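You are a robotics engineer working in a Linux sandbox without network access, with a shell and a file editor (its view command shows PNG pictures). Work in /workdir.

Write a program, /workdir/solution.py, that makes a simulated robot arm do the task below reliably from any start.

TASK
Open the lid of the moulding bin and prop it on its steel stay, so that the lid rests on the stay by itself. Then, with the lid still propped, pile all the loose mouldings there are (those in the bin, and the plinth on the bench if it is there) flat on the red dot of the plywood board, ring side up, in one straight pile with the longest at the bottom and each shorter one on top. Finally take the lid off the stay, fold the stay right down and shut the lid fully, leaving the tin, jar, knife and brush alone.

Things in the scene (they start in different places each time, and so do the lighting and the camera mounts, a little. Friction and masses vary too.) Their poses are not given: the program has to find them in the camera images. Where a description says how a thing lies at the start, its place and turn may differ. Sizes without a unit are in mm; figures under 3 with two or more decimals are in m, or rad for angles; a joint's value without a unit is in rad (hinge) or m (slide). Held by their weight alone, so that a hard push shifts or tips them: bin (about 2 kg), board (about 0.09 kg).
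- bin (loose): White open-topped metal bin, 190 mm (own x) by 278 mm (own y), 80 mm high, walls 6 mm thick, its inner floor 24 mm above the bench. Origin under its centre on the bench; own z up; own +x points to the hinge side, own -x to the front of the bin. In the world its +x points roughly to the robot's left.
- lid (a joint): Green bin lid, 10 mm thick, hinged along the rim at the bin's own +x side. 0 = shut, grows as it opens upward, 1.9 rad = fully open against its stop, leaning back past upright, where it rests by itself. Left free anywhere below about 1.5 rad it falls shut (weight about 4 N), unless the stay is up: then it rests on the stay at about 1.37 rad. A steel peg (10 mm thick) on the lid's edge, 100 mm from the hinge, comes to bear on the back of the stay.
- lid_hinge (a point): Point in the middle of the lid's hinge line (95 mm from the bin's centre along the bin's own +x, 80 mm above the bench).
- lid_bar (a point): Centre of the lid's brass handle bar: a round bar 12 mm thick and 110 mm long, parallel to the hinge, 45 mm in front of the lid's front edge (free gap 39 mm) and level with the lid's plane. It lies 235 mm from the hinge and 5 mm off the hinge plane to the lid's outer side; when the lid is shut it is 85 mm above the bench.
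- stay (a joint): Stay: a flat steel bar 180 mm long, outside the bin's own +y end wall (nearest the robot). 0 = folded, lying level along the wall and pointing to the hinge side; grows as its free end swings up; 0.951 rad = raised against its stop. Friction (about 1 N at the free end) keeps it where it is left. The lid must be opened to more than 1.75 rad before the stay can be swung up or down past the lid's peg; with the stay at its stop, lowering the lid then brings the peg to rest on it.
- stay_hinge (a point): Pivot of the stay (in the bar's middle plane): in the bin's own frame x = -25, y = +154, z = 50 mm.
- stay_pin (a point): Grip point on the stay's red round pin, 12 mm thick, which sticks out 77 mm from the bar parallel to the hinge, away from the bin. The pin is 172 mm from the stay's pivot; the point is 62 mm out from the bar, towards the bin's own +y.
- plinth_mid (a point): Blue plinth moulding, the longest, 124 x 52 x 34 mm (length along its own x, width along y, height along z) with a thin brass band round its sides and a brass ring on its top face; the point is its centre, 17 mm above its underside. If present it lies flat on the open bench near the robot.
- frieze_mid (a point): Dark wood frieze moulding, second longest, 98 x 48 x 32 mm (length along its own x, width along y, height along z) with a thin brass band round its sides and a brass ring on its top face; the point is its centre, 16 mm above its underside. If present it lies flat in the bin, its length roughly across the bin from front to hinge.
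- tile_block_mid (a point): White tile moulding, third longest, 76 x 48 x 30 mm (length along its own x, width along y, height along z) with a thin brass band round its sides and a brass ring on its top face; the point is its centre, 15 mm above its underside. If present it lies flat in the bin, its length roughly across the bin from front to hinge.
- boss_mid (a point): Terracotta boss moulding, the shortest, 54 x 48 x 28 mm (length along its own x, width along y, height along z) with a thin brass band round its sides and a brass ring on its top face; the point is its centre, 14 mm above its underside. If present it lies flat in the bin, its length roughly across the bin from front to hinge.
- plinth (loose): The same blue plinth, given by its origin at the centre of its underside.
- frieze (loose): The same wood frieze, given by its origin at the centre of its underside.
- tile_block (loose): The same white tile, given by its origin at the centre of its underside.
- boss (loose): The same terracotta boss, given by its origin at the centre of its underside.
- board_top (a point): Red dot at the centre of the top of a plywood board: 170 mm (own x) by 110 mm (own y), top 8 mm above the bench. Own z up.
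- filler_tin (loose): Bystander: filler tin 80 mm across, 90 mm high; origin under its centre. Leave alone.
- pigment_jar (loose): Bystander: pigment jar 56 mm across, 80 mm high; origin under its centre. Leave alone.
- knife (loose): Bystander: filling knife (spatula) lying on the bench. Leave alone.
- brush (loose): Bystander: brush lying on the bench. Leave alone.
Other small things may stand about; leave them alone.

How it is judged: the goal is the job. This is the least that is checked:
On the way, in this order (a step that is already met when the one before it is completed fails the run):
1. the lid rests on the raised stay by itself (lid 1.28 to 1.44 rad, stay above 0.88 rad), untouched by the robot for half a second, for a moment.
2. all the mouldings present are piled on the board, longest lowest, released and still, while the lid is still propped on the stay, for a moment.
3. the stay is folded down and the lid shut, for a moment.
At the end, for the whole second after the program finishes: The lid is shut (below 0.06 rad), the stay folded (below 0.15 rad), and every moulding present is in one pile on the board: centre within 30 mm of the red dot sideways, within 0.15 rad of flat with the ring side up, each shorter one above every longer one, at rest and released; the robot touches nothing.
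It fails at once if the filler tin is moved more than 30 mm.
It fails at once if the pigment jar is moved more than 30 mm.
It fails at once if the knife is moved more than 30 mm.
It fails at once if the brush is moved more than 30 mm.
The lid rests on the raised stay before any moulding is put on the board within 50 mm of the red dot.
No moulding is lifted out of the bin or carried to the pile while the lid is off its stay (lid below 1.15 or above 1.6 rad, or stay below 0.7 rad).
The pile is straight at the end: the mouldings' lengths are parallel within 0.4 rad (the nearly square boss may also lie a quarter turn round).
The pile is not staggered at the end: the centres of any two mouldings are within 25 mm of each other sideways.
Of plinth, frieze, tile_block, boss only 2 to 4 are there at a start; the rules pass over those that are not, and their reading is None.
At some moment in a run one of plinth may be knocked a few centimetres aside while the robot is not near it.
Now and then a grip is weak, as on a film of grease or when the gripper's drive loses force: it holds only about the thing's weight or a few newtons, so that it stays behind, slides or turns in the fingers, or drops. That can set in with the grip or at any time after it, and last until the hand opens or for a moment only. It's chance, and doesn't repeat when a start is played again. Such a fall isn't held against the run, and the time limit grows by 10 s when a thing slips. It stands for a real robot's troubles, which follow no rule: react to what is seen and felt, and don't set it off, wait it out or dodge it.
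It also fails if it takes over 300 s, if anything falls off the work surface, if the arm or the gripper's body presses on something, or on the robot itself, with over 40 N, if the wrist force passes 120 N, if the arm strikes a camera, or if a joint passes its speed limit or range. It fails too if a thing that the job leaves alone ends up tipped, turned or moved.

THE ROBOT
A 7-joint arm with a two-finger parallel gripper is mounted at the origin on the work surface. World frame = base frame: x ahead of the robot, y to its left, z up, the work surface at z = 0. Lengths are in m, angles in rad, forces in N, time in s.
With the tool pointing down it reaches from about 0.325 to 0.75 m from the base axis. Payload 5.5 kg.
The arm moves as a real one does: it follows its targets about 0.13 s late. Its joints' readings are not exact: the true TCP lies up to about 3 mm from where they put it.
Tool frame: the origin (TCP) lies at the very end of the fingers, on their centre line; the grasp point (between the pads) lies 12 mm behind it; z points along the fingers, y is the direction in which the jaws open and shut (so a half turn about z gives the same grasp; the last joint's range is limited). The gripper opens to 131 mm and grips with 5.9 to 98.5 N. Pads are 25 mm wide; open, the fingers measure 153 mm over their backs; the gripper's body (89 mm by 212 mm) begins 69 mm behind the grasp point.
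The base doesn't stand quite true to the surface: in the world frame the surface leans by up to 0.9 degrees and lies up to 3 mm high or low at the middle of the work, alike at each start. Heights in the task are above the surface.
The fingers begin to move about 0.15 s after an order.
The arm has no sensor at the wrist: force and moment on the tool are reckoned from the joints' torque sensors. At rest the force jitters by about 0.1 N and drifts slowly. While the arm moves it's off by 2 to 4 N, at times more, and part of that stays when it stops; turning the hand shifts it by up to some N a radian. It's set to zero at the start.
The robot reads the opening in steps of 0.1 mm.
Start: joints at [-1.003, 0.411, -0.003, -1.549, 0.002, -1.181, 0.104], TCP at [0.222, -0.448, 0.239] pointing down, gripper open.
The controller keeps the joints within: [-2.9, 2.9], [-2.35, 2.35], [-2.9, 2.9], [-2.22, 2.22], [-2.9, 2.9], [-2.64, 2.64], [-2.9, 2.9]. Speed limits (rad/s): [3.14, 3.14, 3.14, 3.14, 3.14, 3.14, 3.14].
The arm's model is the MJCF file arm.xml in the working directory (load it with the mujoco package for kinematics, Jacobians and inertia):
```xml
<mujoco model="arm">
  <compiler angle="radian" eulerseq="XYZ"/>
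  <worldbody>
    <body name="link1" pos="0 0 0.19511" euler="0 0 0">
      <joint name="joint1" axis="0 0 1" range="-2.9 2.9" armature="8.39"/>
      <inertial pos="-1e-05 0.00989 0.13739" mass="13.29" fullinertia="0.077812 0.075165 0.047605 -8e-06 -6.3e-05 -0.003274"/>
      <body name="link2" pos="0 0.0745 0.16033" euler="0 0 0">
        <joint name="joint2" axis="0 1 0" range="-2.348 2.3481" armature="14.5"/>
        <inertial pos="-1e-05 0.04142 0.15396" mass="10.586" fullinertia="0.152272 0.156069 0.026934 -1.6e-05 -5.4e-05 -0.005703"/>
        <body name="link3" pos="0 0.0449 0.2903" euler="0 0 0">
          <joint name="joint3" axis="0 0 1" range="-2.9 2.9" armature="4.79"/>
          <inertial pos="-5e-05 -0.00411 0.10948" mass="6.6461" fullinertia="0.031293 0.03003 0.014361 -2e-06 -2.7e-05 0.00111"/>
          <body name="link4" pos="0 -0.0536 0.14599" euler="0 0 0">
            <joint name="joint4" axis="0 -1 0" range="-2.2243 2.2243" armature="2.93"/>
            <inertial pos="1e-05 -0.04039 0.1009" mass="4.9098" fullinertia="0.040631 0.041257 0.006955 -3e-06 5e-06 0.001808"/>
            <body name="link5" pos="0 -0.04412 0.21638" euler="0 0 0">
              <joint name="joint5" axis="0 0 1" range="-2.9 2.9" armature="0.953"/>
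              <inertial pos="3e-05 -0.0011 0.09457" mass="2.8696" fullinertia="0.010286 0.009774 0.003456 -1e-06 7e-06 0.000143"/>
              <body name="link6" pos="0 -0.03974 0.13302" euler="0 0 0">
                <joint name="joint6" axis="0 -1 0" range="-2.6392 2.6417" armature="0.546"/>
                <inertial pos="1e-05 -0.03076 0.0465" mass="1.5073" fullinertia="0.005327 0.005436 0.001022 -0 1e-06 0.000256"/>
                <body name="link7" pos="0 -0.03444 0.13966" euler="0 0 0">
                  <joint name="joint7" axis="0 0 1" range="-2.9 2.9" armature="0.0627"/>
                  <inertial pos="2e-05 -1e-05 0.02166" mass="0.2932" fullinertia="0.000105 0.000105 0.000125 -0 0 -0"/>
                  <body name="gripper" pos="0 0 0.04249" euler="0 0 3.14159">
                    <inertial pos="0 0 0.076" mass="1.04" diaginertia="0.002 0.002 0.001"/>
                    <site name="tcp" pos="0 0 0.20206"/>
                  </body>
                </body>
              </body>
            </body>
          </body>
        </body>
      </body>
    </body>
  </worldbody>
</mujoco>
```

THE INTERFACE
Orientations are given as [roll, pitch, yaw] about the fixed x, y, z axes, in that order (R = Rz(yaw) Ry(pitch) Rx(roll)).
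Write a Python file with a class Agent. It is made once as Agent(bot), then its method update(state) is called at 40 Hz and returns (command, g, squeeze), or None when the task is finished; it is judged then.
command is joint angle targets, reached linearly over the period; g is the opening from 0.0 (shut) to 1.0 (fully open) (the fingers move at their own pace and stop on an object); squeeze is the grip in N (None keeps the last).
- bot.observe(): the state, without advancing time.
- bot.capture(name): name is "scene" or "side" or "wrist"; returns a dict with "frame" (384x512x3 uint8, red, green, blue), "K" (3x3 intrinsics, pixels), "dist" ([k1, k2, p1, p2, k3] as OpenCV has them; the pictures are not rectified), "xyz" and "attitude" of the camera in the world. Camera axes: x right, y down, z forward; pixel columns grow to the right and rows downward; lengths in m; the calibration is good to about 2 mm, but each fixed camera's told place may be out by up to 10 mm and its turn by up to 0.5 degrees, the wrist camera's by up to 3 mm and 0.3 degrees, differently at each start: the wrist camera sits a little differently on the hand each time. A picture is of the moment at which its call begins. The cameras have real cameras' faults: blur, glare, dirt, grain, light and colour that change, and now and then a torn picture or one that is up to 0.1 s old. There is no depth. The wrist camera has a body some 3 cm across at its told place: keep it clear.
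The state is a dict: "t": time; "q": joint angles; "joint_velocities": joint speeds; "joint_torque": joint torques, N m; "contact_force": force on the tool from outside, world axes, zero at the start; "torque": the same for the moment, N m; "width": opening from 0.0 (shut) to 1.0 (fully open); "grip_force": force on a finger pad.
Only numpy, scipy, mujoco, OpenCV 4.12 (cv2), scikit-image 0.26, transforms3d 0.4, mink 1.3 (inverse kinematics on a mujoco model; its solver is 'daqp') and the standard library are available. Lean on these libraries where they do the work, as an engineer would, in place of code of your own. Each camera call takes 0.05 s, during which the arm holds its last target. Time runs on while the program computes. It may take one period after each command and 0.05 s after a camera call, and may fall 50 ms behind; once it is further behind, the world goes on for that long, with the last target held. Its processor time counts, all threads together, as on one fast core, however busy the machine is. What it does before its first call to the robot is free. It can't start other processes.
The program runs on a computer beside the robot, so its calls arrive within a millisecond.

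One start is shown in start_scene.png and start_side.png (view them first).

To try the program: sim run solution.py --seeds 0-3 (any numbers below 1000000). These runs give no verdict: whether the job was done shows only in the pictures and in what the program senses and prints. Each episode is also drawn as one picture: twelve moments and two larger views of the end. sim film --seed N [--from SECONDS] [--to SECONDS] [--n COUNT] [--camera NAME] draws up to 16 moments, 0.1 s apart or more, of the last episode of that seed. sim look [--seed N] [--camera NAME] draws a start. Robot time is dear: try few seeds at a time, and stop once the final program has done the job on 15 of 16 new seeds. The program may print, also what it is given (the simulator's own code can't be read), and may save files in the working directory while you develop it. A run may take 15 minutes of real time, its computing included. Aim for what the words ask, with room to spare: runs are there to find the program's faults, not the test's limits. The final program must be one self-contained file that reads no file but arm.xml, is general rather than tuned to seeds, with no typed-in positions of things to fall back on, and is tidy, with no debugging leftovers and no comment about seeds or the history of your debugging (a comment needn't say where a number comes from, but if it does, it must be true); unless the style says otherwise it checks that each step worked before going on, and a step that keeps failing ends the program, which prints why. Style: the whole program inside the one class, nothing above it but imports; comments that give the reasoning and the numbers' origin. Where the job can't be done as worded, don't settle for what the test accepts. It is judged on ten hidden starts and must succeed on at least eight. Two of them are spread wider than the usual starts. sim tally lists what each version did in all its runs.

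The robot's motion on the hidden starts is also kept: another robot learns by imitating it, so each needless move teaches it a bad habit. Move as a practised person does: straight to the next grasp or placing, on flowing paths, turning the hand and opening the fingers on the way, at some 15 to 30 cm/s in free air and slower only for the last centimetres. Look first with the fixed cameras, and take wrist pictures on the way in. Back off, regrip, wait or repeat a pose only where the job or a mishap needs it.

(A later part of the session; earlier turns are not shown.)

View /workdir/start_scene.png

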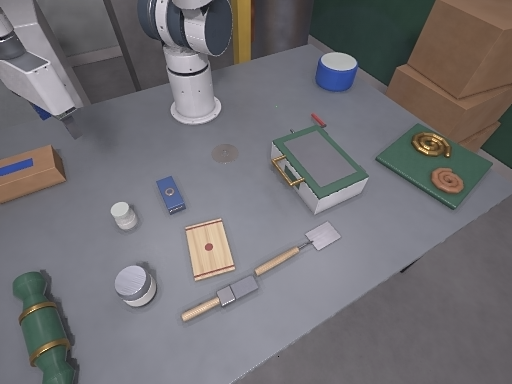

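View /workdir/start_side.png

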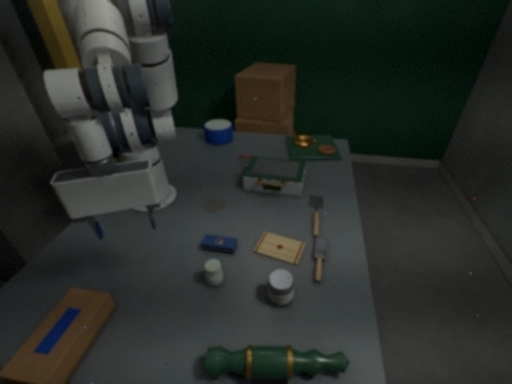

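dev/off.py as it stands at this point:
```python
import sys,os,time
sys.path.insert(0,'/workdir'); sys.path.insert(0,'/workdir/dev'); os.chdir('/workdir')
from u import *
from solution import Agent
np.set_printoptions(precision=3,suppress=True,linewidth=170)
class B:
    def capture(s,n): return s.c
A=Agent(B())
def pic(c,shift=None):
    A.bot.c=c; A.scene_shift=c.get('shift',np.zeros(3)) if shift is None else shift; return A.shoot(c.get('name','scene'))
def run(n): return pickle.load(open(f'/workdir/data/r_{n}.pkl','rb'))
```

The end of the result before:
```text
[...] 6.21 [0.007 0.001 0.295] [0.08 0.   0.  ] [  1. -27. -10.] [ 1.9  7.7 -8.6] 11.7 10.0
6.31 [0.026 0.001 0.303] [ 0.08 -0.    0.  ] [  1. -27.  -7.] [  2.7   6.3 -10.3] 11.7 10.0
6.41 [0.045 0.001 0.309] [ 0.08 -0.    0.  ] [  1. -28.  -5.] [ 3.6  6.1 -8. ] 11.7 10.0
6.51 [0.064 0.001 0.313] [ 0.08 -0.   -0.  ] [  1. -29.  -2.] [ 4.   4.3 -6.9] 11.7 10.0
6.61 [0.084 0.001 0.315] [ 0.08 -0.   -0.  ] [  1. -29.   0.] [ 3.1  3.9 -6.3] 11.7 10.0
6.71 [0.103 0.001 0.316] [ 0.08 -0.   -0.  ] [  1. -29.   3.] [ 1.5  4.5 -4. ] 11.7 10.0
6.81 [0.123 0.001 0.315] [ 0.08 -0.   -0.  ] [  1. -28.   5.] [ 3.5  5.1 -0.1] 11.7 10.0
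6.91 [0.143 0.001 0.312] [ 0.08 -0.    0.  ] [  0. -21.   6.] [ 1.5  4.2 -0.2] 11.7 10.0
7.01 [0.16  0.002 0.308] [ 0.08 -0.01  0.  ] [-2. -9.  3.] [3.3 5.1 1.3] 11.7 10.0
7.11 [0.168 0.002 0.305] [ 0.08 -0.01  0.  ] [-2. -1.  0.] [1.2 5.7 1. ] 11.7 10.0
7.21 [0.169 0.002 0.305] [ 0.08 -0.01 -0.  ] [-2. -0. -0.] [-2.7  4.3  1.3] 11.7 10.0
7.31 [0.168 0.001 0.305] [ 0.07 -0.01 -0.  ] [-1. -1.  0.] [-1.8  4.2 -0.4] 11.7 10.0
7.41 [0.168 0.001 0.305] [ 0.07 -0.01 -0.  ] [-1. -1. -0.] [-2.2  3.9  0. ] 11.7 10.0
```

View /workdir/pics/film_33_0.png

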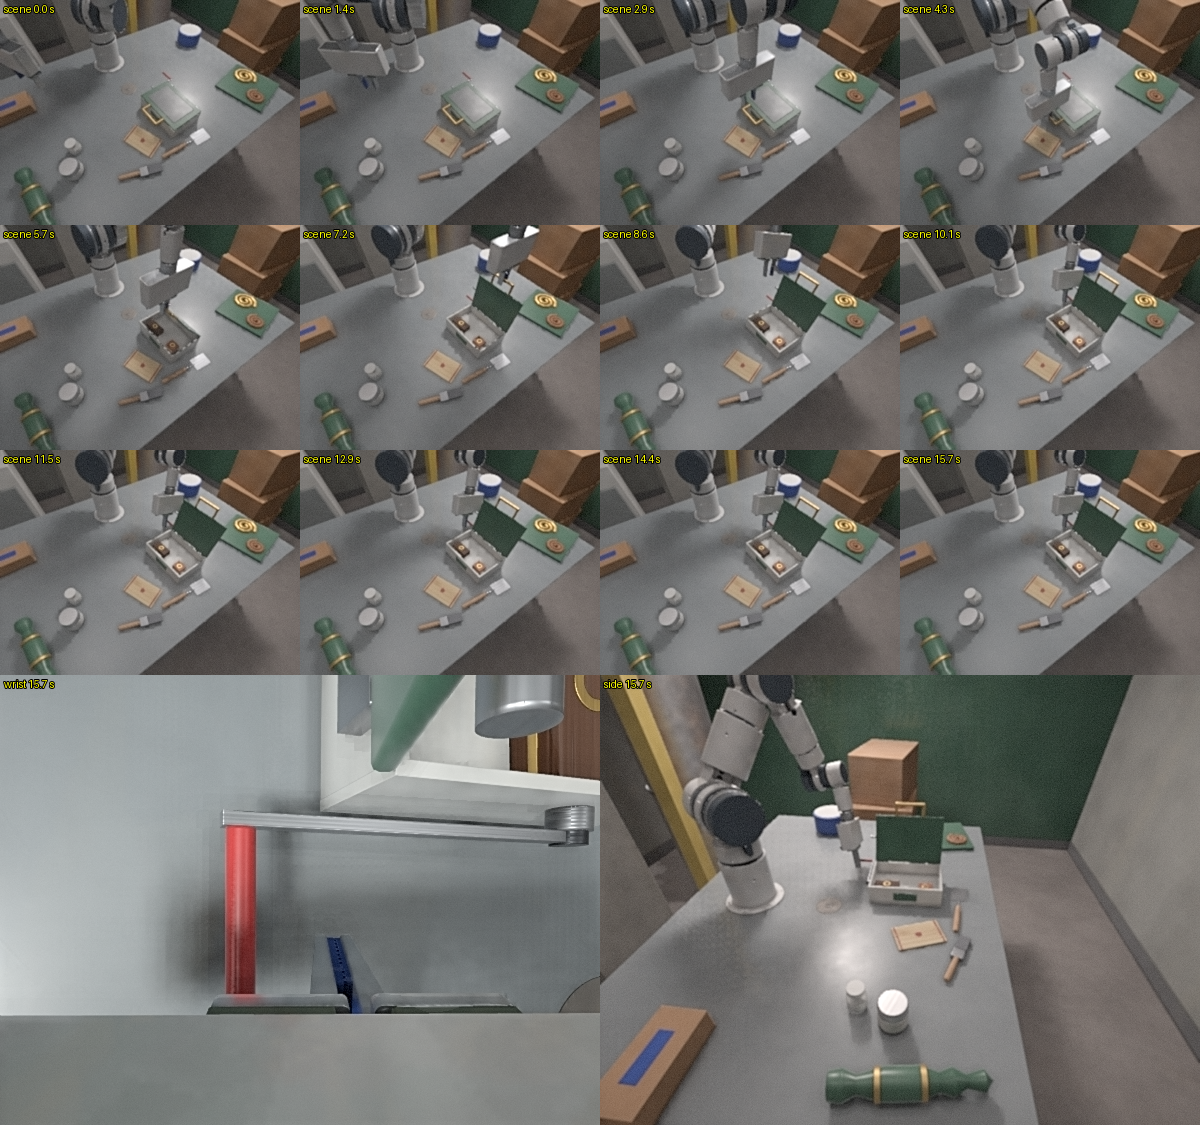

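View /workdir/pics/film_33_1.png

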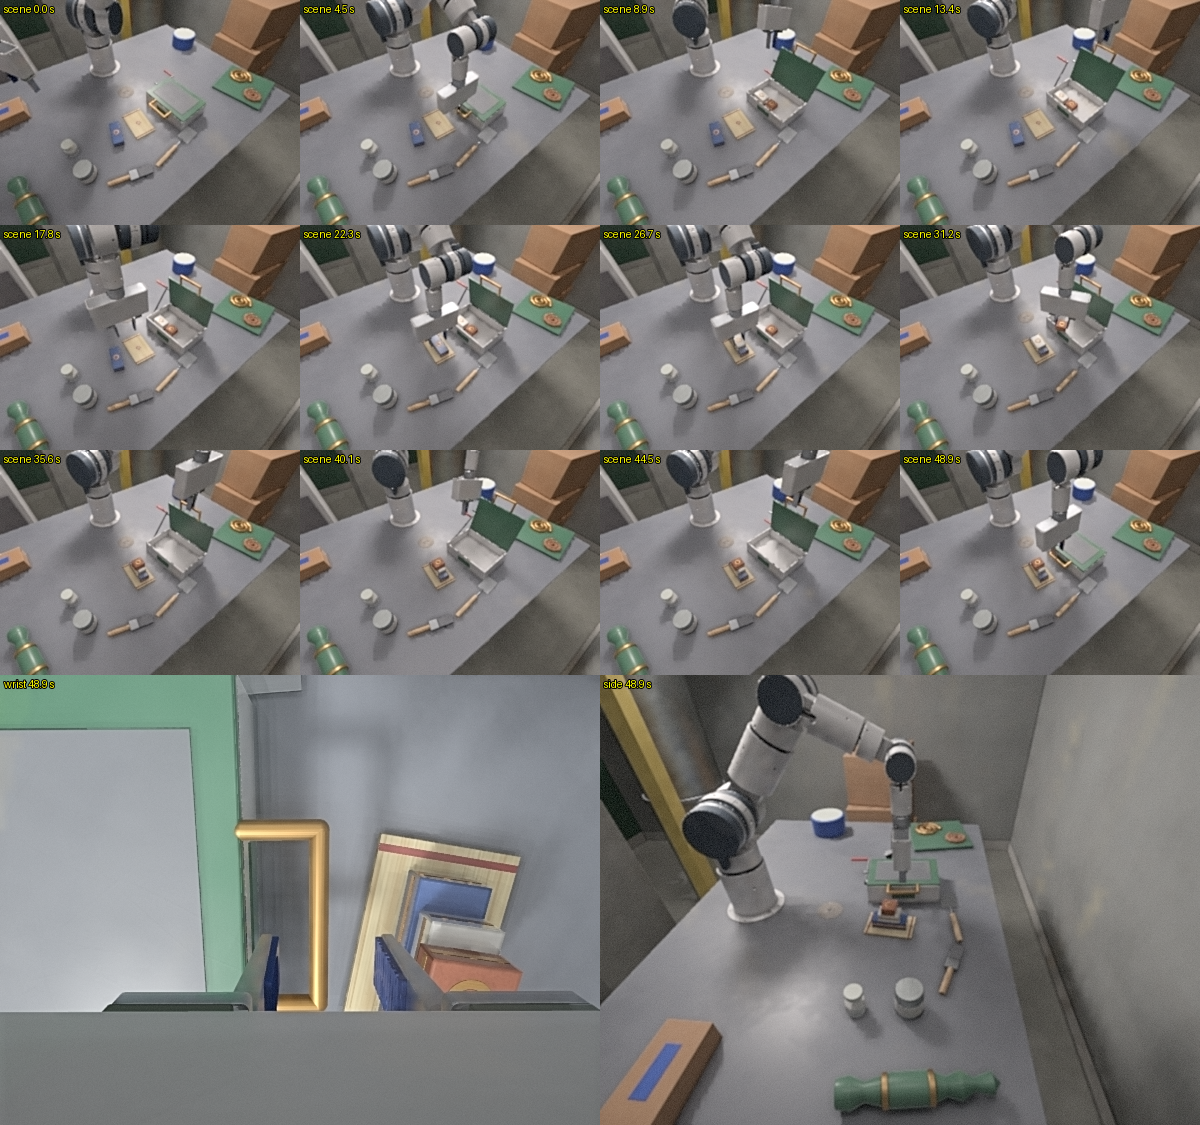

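```bash
cd /workdir; cat > dev/t2.py <<'E'
from off import *
for n in ['e2_7','e2_20','a_6','a_14','a_1']:
    log,pics=run(n)
    if n[0]=='e': b=[p['bin'] for p in pics if 'bin' in p][0]; b=np.r_[b[:2],.002,b[2]]
    else: b=log[-1]['bin']
    print(n); last=-9; f0=None
    for l in log:
        p=A.to_local(b,l['hand'][:3])
        if l['grip_force']>3 and abs(p[1])<.02 and l['width']<.15:
            th=np.arctan2(p[2]-.08,.095-p[0])-.021
            if f0 is None: f0=l['contact_force']
            if abs(th-last)>.14:
                last=th; f=A.to_world(np.array([0,0,0,-b[3]]),l['contact_force']-f0)
                print('  t %.1f th %.2f r %.1f'%(l['t'],th,1000*np.hypot(p[2]-.08,.095-p[0])),f.round(1),'%.1f %.1f'%(l['width']*131,l['grip_force']))
log,pics=run('a_1')
print([(round(l['t'],1),round(l['width']*131,1),round(l['grip_force'],1),round(l['contact_force'][2],1)) for l in log[::4] if l['held'] and l['held']>.03])
save('z',mont([p['frame'] for p in pics if p['name']=='wrist'],5))
E
python dev/t2.py
```

View /workdir/pics/z.png

```text
e2_7
  t 5.1 th 0.00 r 235.1 [0. 0. 0.] 13.9 6.5
  t 5.9 th 0.15 r 236.6 [ 6.2  0.3 -3.5] 11.5 20.0
  t 6.1 th 0.30 r 236.9 [ 4.6  2.3 -3.7] 11.5 20.0
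  t 6.2 th 0.44 r 237.1 [-0.6  1.5 -0.8] 11.5 20.0
  t 6.4 th 0.59 r 236.7 [-1.   0.6  0.9] 11.5 20.0
  t 6.6 th 0.74 r 236.2 [-0.   0.8  2.4] 11.5 20.0
  t 6.8 th 0.90 r 236.7 [ 1.5  1.8 -0.5] 11.5 20.0
  t 6.9 th 1.06 r 238.5 [-1.1  4.2  3.6] 11.5 20.0
  t 7.1 th 1.20 r 238.8 [-1.1  3.7 10. ] 11.5 20.0
  t 7.3 th 1.35 r 238.8 [ 0.8  5.9 12.1] 11.5 20.0
  t 7.5 th 1.50 r 238.6 [ 4.6  6.  15.1] 11.5 20.0
  t 7.6 th 1.66 r 238.3 [ 5.5  5.8 15.8] 11.5 20.0
  t 7.8 th 1.80 r 237.9 [10.6  4.1 18.7] 11.5 20.0
  t 16.9 th 1.65 r 234.1 [ 8.8 -0.8  9.2] 11.5 20.0
  t 17.1 th 1.50 r 233.3 [ 7.8 -4.7  2.6] 11.5 20.0
Traceback (most recent call last):
  File "/workdir/dev/t2.py", line 3, in <module>
    log,pics=run(n)
             ~~~^^^
  File "/workdir/dev/off.py", line 11, in run
    def run(n): return pickle.load(open(f'/workdir/data/r_{n}.pkl','rb'))
                                   ~~~~^^^^^^^^^^^^^^^^^^^^^^^^^^^^^^^^^
FileNotFoundError: [Errno 2] No such file or directory: '/workdir/data/r_e2_20.pkl'
```

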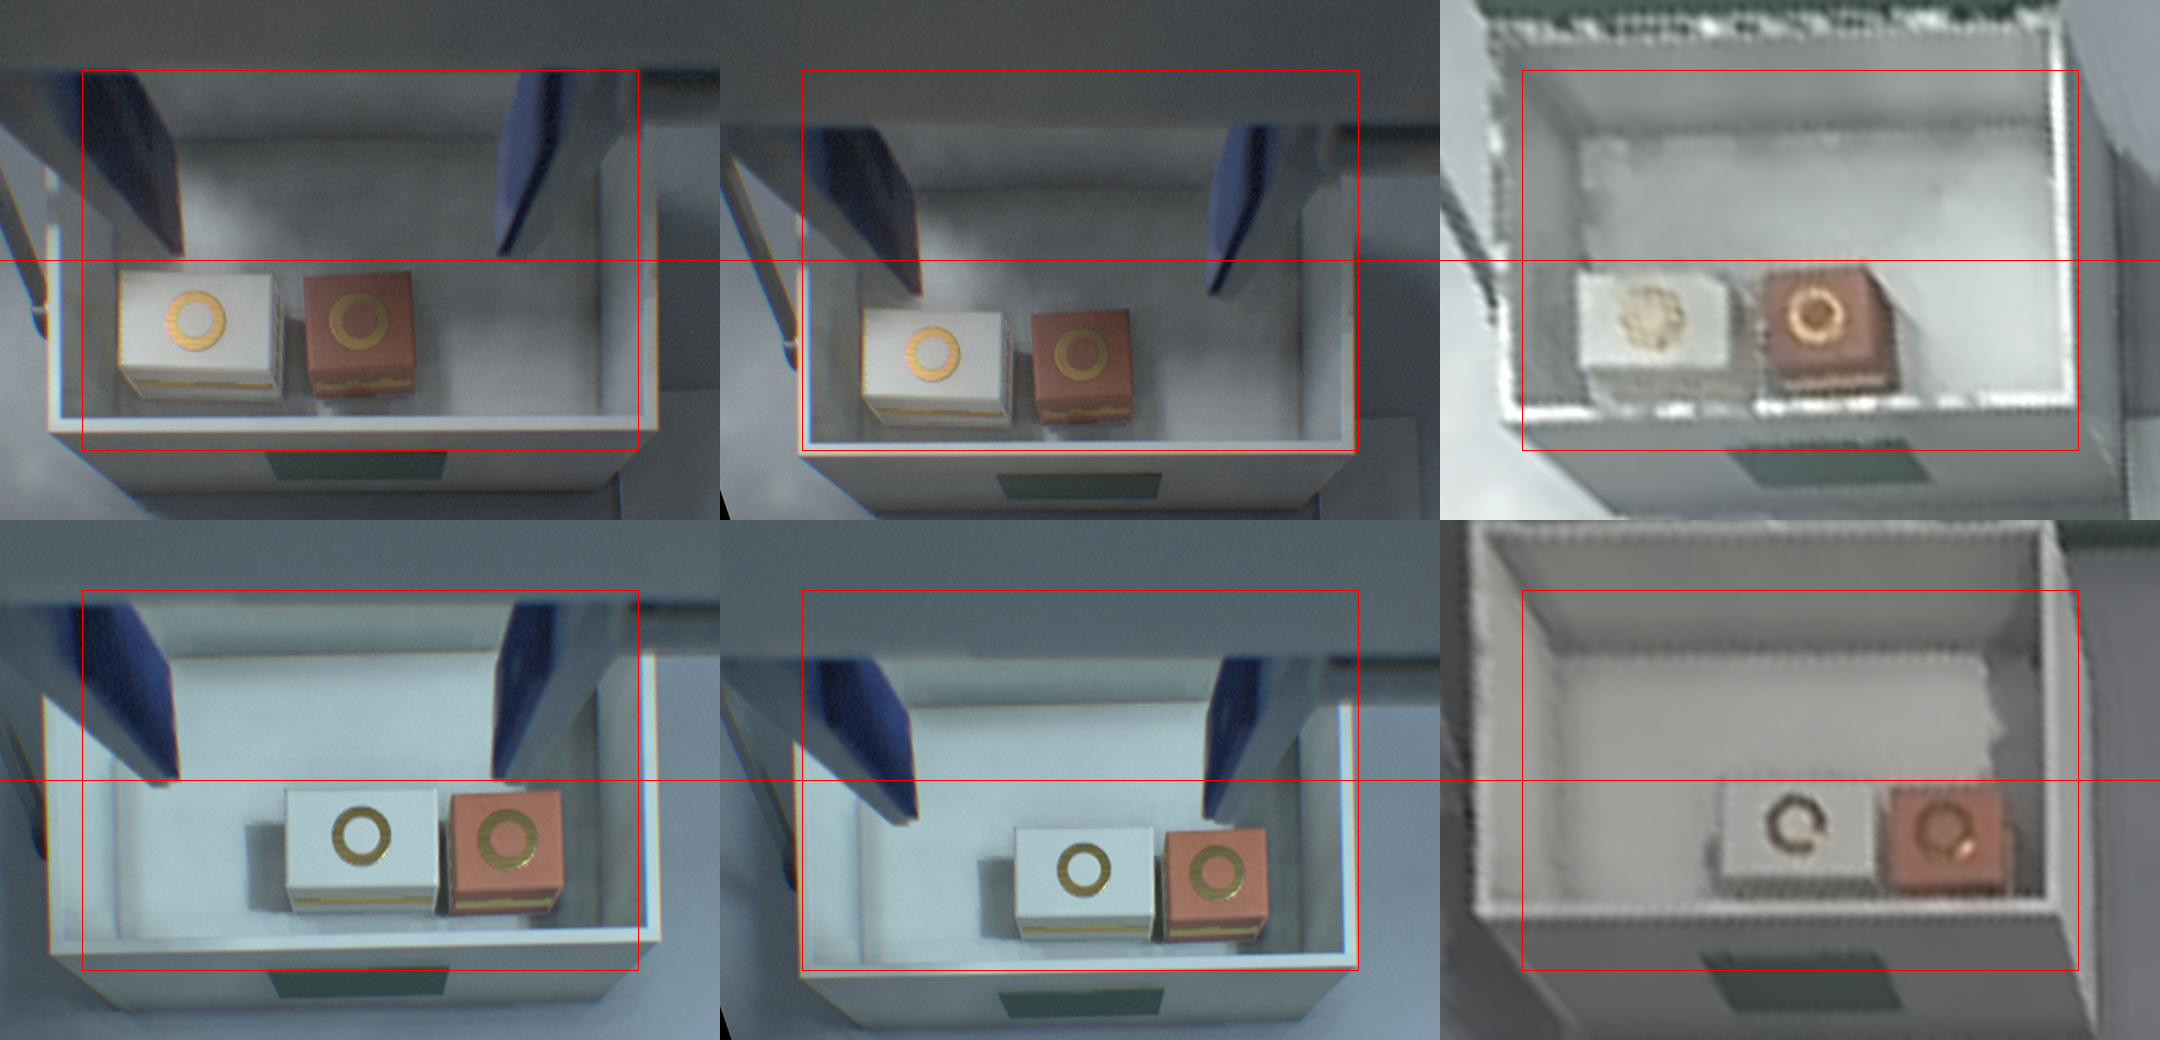

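```bash
cd /workdir; sed -i "s/'e2_7','e2_20',//" dev/t2.py; python dev/t2.py
```

View /workdir/pics/z.png

```text
a_6
  t 4.9 th -0.04 r 234.4 [0. 0. 0.] 11.7 10.0
  t 5.4 th 0.11 r 235.1 [ 2.6 -0.6 -2.7] 11.5 10.0
  t 5.6 th 0.27 r 233.7 [ 2.9 -2.4 -3.3] 11.2 10.1
  t 5.8 th 0.42 r 232.1 [ 2.5 -0.1 -5.3] 10.9 10.2
  t 6.0 th 0.57 r 231.2 [ 4.5 -1.2 -6.4] 10.9 10.1
  t 6.1 th 0.73 r 230.5 [ 3.8 -2.4 -6.5] 10.9 10.2
  t 6.3 th 0.88 r 230.5 [ 3.4 -1.5 -7.9] 10.9 10.5
  t 6.5 th 1.03 r 231.0 [ 0.2 -0.4 -4.6] 10.9 10.2
  t 6.7 th 1.19 r 229.4 [  2.7  -1.2 -12. ] 10.9 10.5
  t 6.8 th 1.35 r 231.8 [ -0.7  -3.8 -13.6] 11.2 10.5
  t 7.0 th 1.50 r 232.1 [ -0.7  -0.1 -12.7] 11.5 10.0
  t 7.2 th 1.64 r 234.4 [ -4.   -0.6 -14.1] 11.7 10.1
  t 7.4 th 1.80 r 238.8 [ -2.5  -1.3 -13.4] 11.7 10.2
a_14
  t 4.6 th -0.04 r 234.8 [0. 0. 0.] 11.7 10.0
  t 5.1 th 0.11 r 234.4 [ 1.5 -1.  -4.5] 11.7 10.0
  t 5.3 th 0.27 r 233.0 [ 0.7  0.9 -6.5] 11.5 10.0
  t 5.5 th 0.42 r 231.3 [ 2.3  0.5 -5.7] 11.2 10.2
  t 5.7 th 0.58 r 230.4 [ 2.1  0.8 -6.3] 10.9 10.3
  t 5.8 th 0.73 r 231.6 [ 2.2  1.4 -7.4] 10.9 10.3
  t 6.0 th 0.88 r 232.6 [-0.1  0.3 -6.6] 10.9 10.3
  t 6.2 th 1.03 r 231.9 [ 1.   0.5 -9.4] 11.1 10.1
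  t 6.3 th 1.18 r 231.9 [  1.   -0.1 -12.6] 11.4 10.3
  t 6.5 th 1.33 r 232.3 [ -0.9  -0.  -14.3] 11.5 10.2
  t 6.7 th 1.48 r 233.2 [ -0.3   0.6 -15.1] 11.7 10.0
  t 6.9 th 1.62 r 234.1 [ -4.1   1.2 -16.2] 11.7 10.0
  t 7.0 th 1.76 r 240.0 [ -2.6   0.5 -15.2] 11.7 10.0
a_1
  t 4.5 th -0.04 r 235.9 [0. 0. 0.] 14.5 4.2
  t 5.0 th 0.12 r 232.8 [ 9.8  1.8 -0.5] 11.7 10.0
  t 5.2 th 0.27 r 231.8 [ 8.9  1.1 -1.3] 11.7 10.0
  t 5.4 th 0.42 r 231.2 [ 7.3  1.9 -0.7] 11.7 10.0
  t 5.6 th 0.58 r 230.9 [6.4 2.2 1.1] 11.7 10.0
  t 5.7 th 0.73 r 230.8 [6.7 1.7 4.1] 11.7 10.0
  t 5.9 th 0.89 r 231.1 [6.7 1.2 4.5] 11.7 10.0
  t 6.1 th 1.04 r 231.7 [5.8 1.2 5.6] 11.7 10.0
  t 6.2 th 1.18 r 232.9 [14.2 -0.4 -8.7] 11.7 10.0
  t 6.4 th 1.33 r 234.1 [11.6 -0.9 -7.1] 11.7 10.0
  t 6.6 th 1.48 r 235.2 [ 9.9 -0.  -4.9] 11.7 10.0
  t 6.8 th 1.63 r 236.4 [ 7.9  0.8 -1.5] 11.7 10.0
  t 6.9 th 1.78 r 237.2 [11.1 -2.2  2.1] 11.7 10.0
  t 15.0 th 1.62 r 233.2 [10.9 -2.5 14.9] 11.7 10.0
  t 15.2 th 1.47 r 232.5 [11.6 -3.2  7.6] 11.7 10.0
  t 36.2 th 1.61 r 233.3 [10.1  0.9  1.7] 11.7 10.0
  t 36.3 th 1.76 r 233.7 [ 9.4  0.1 -1.6] 11.7 10.0
  t 43.7 th 1.90 r 238.0 [10.6 -0.   1.9] 11.7 10.0
  t 44.3 th 1.75 r 233.7 [15.7  2.2 17.6] 11.7 10.0
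  t 44.5 th 1.59 r 232.3 [12.  -3.8 11.3] 11.7 10.0
  t 44.6 th 1.43 r 231.1 [11.6 -4.4  5. ] 11.7 10.0
  t 44.8 th 1.28 r 230.0 [11.5 -4.3  1.4] 11.7 10.0
  t 45.0 th 1.13 r 229.7 [11.4 -2.6  0. ] 11.7 10.0
  t 45.2 th 0.98 r 229.6 [11.  -2.7  3. ] 11.7 10.0
  t 45.3 th 0.83 r 230.4 [13.9 -1.4 -2.1] 11.7 10.0
  t 45.5 th 0.68 r 231.9 [12.1  2.1  0.1] 11.7 10.0
  t 45.7 th 0.53 r 232.7 [9.7 0.3 1.7] 11.7 10.0
  t 45.9 th 0.38 r 233.1 [11.   2.7  1.2] 11.7 10.0
  t 46.0 th 0.23 r 233.6 [10.8  3.   0.6] 11.7 10.0
  t 46.2 th 0.08 r 234.0 [12.3  0.8  0.2] 11.7 10.0
[(19.6, 51.9, 25.0, np.float64(2.0)), (19.7, 51.9, 25.0, np.float64(2.1)), (19.8, 51.9, 25.0, np.float64(1.4)), (19.9, 51.9, 25.0, np.float64(-6.3)), (20.0, 51.9, 25.0, np.float64(-5.3)), (20.1, 51.9, 25.0, np.float64(-4.8)), (20.2, 51.9, 25.0, np.float64(-4.9)), (20.3, 51.9, 25.0, np.float64(-3.7)), (20.4, 51.9, 25.0, np.float64(-2.5)), (20.5, 51.9, 25.0, np.float64(-2.5)), (20.6, 51.9, 25.0, np.float64(-3.2)), (20.7, 51.9, 25.0, np.float64(-2.5)), (20.8, 51.9, 25.0, np.float64(-3.4)), (20.9, 51.9, 25.0, np.float64(0.2)), (21.0, 51.9, 25.0, np.float64(-4.1)), (21.1, 51.9, 25.0, np.float64(-5.4)), (21.2, 51.9, 25.0, np.float64(-2.4)), (21.3, 51.9, 25.0, np.float64(-3.0)), (21.4, 51.9, 25.0, np.float64(-2.4)), (21.5, 51.9, 25.0, np.float64(-1.6)), (24.7, 49.6, 24.5, np.float64(-0.1)), (24.9, 49.6, 24.5, np.float64(0.6)), (25.0, 49.6, 24.4, np.float64(-0.2)), (25.1, 49.6, 24.3, np.float64(-4.0)), (25.2, 49.6, 24.3, np.float64(-4.3)), (25.3, 49.6, 24.3, np.float64(-4.6)), (25.4, 49.6, 24.3, np.float64(-1.1)), (25.5, 49.6, 24.3, np.float64(-1.9)), (25.6, 49.6, 24.3, np.float64(-3.6)), (25.7, 49.6, 24.3, np.float64(0.2)), (25.8, 49.6, 24.3, np.float64(-2.1)), (25.9, 49.6, 24.3, np.float64(-2.0)), (26.0, 49.6, 24.3, np.float64(-2.6)), (26.1, 49.6, 24.3, np.float64(-1.3)), (26.2, 49.6, 24.3, np.float64(-1.8)), (26.3, 49.6, 24.3, np.float64(-2.4)), (26.4, 49.6, 24.3, np.float64(-2.8)), (26.5, 49.6, 24.3, np.float64(-2.7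)), (30.2, 53.8, 25.0, np.float64(0.6)), (30.3, 53.8, 25.0, np.float64(0.6)), (30.4, 53.8, 25.0, np.float64(-2.7)), (30.5, 53.8, 25.0, np.float64(-5.4)), (30.6, 53.8, 25.0, np.float64(-3.5)), (30.7, 53.8, 25.0, np.float64(-3.0)), (30.8, 53.8, 25.0, np.float64(-0.4)), (30.9, 53.8, 25.0, np.float64(-0.4)), (31.0, 53.8, 25.0, np.float64(-2.4)), (31.1, 53.8, 25.0, np.float64(-2.5)), (31.2, 53.8, 25.0, np.float64(-1.4)), (31.3, 53.8, 25.0, np.float64(-1.5)), (31.4, 53.8, 25.0, np.float64(-1.7)), (31.5, 53.8, 25.0, np.float64(-1.8)), (31.6, 53.8, 25.0, np.float64(-2.6)), (31.7, 53.8, 25.0, np.float64(-1.9)), (31.8, 53.8, 25.0, np.float64(-1.2)), (31.9, 53.8, 25.0, np.float64(-0.3)), (32.0, 53.8, 25.0, np.float64(-1.0)), (32.1, 53.8, 25.0, np.float64(-1.7)), (32.2, 53.8, 25.0, np.float64(-1.5)), (32.3, 53.8, 25.0, np.float64(-1.3)), (32.4, 53.8, 25.0, np.float64(-0.3))]
```

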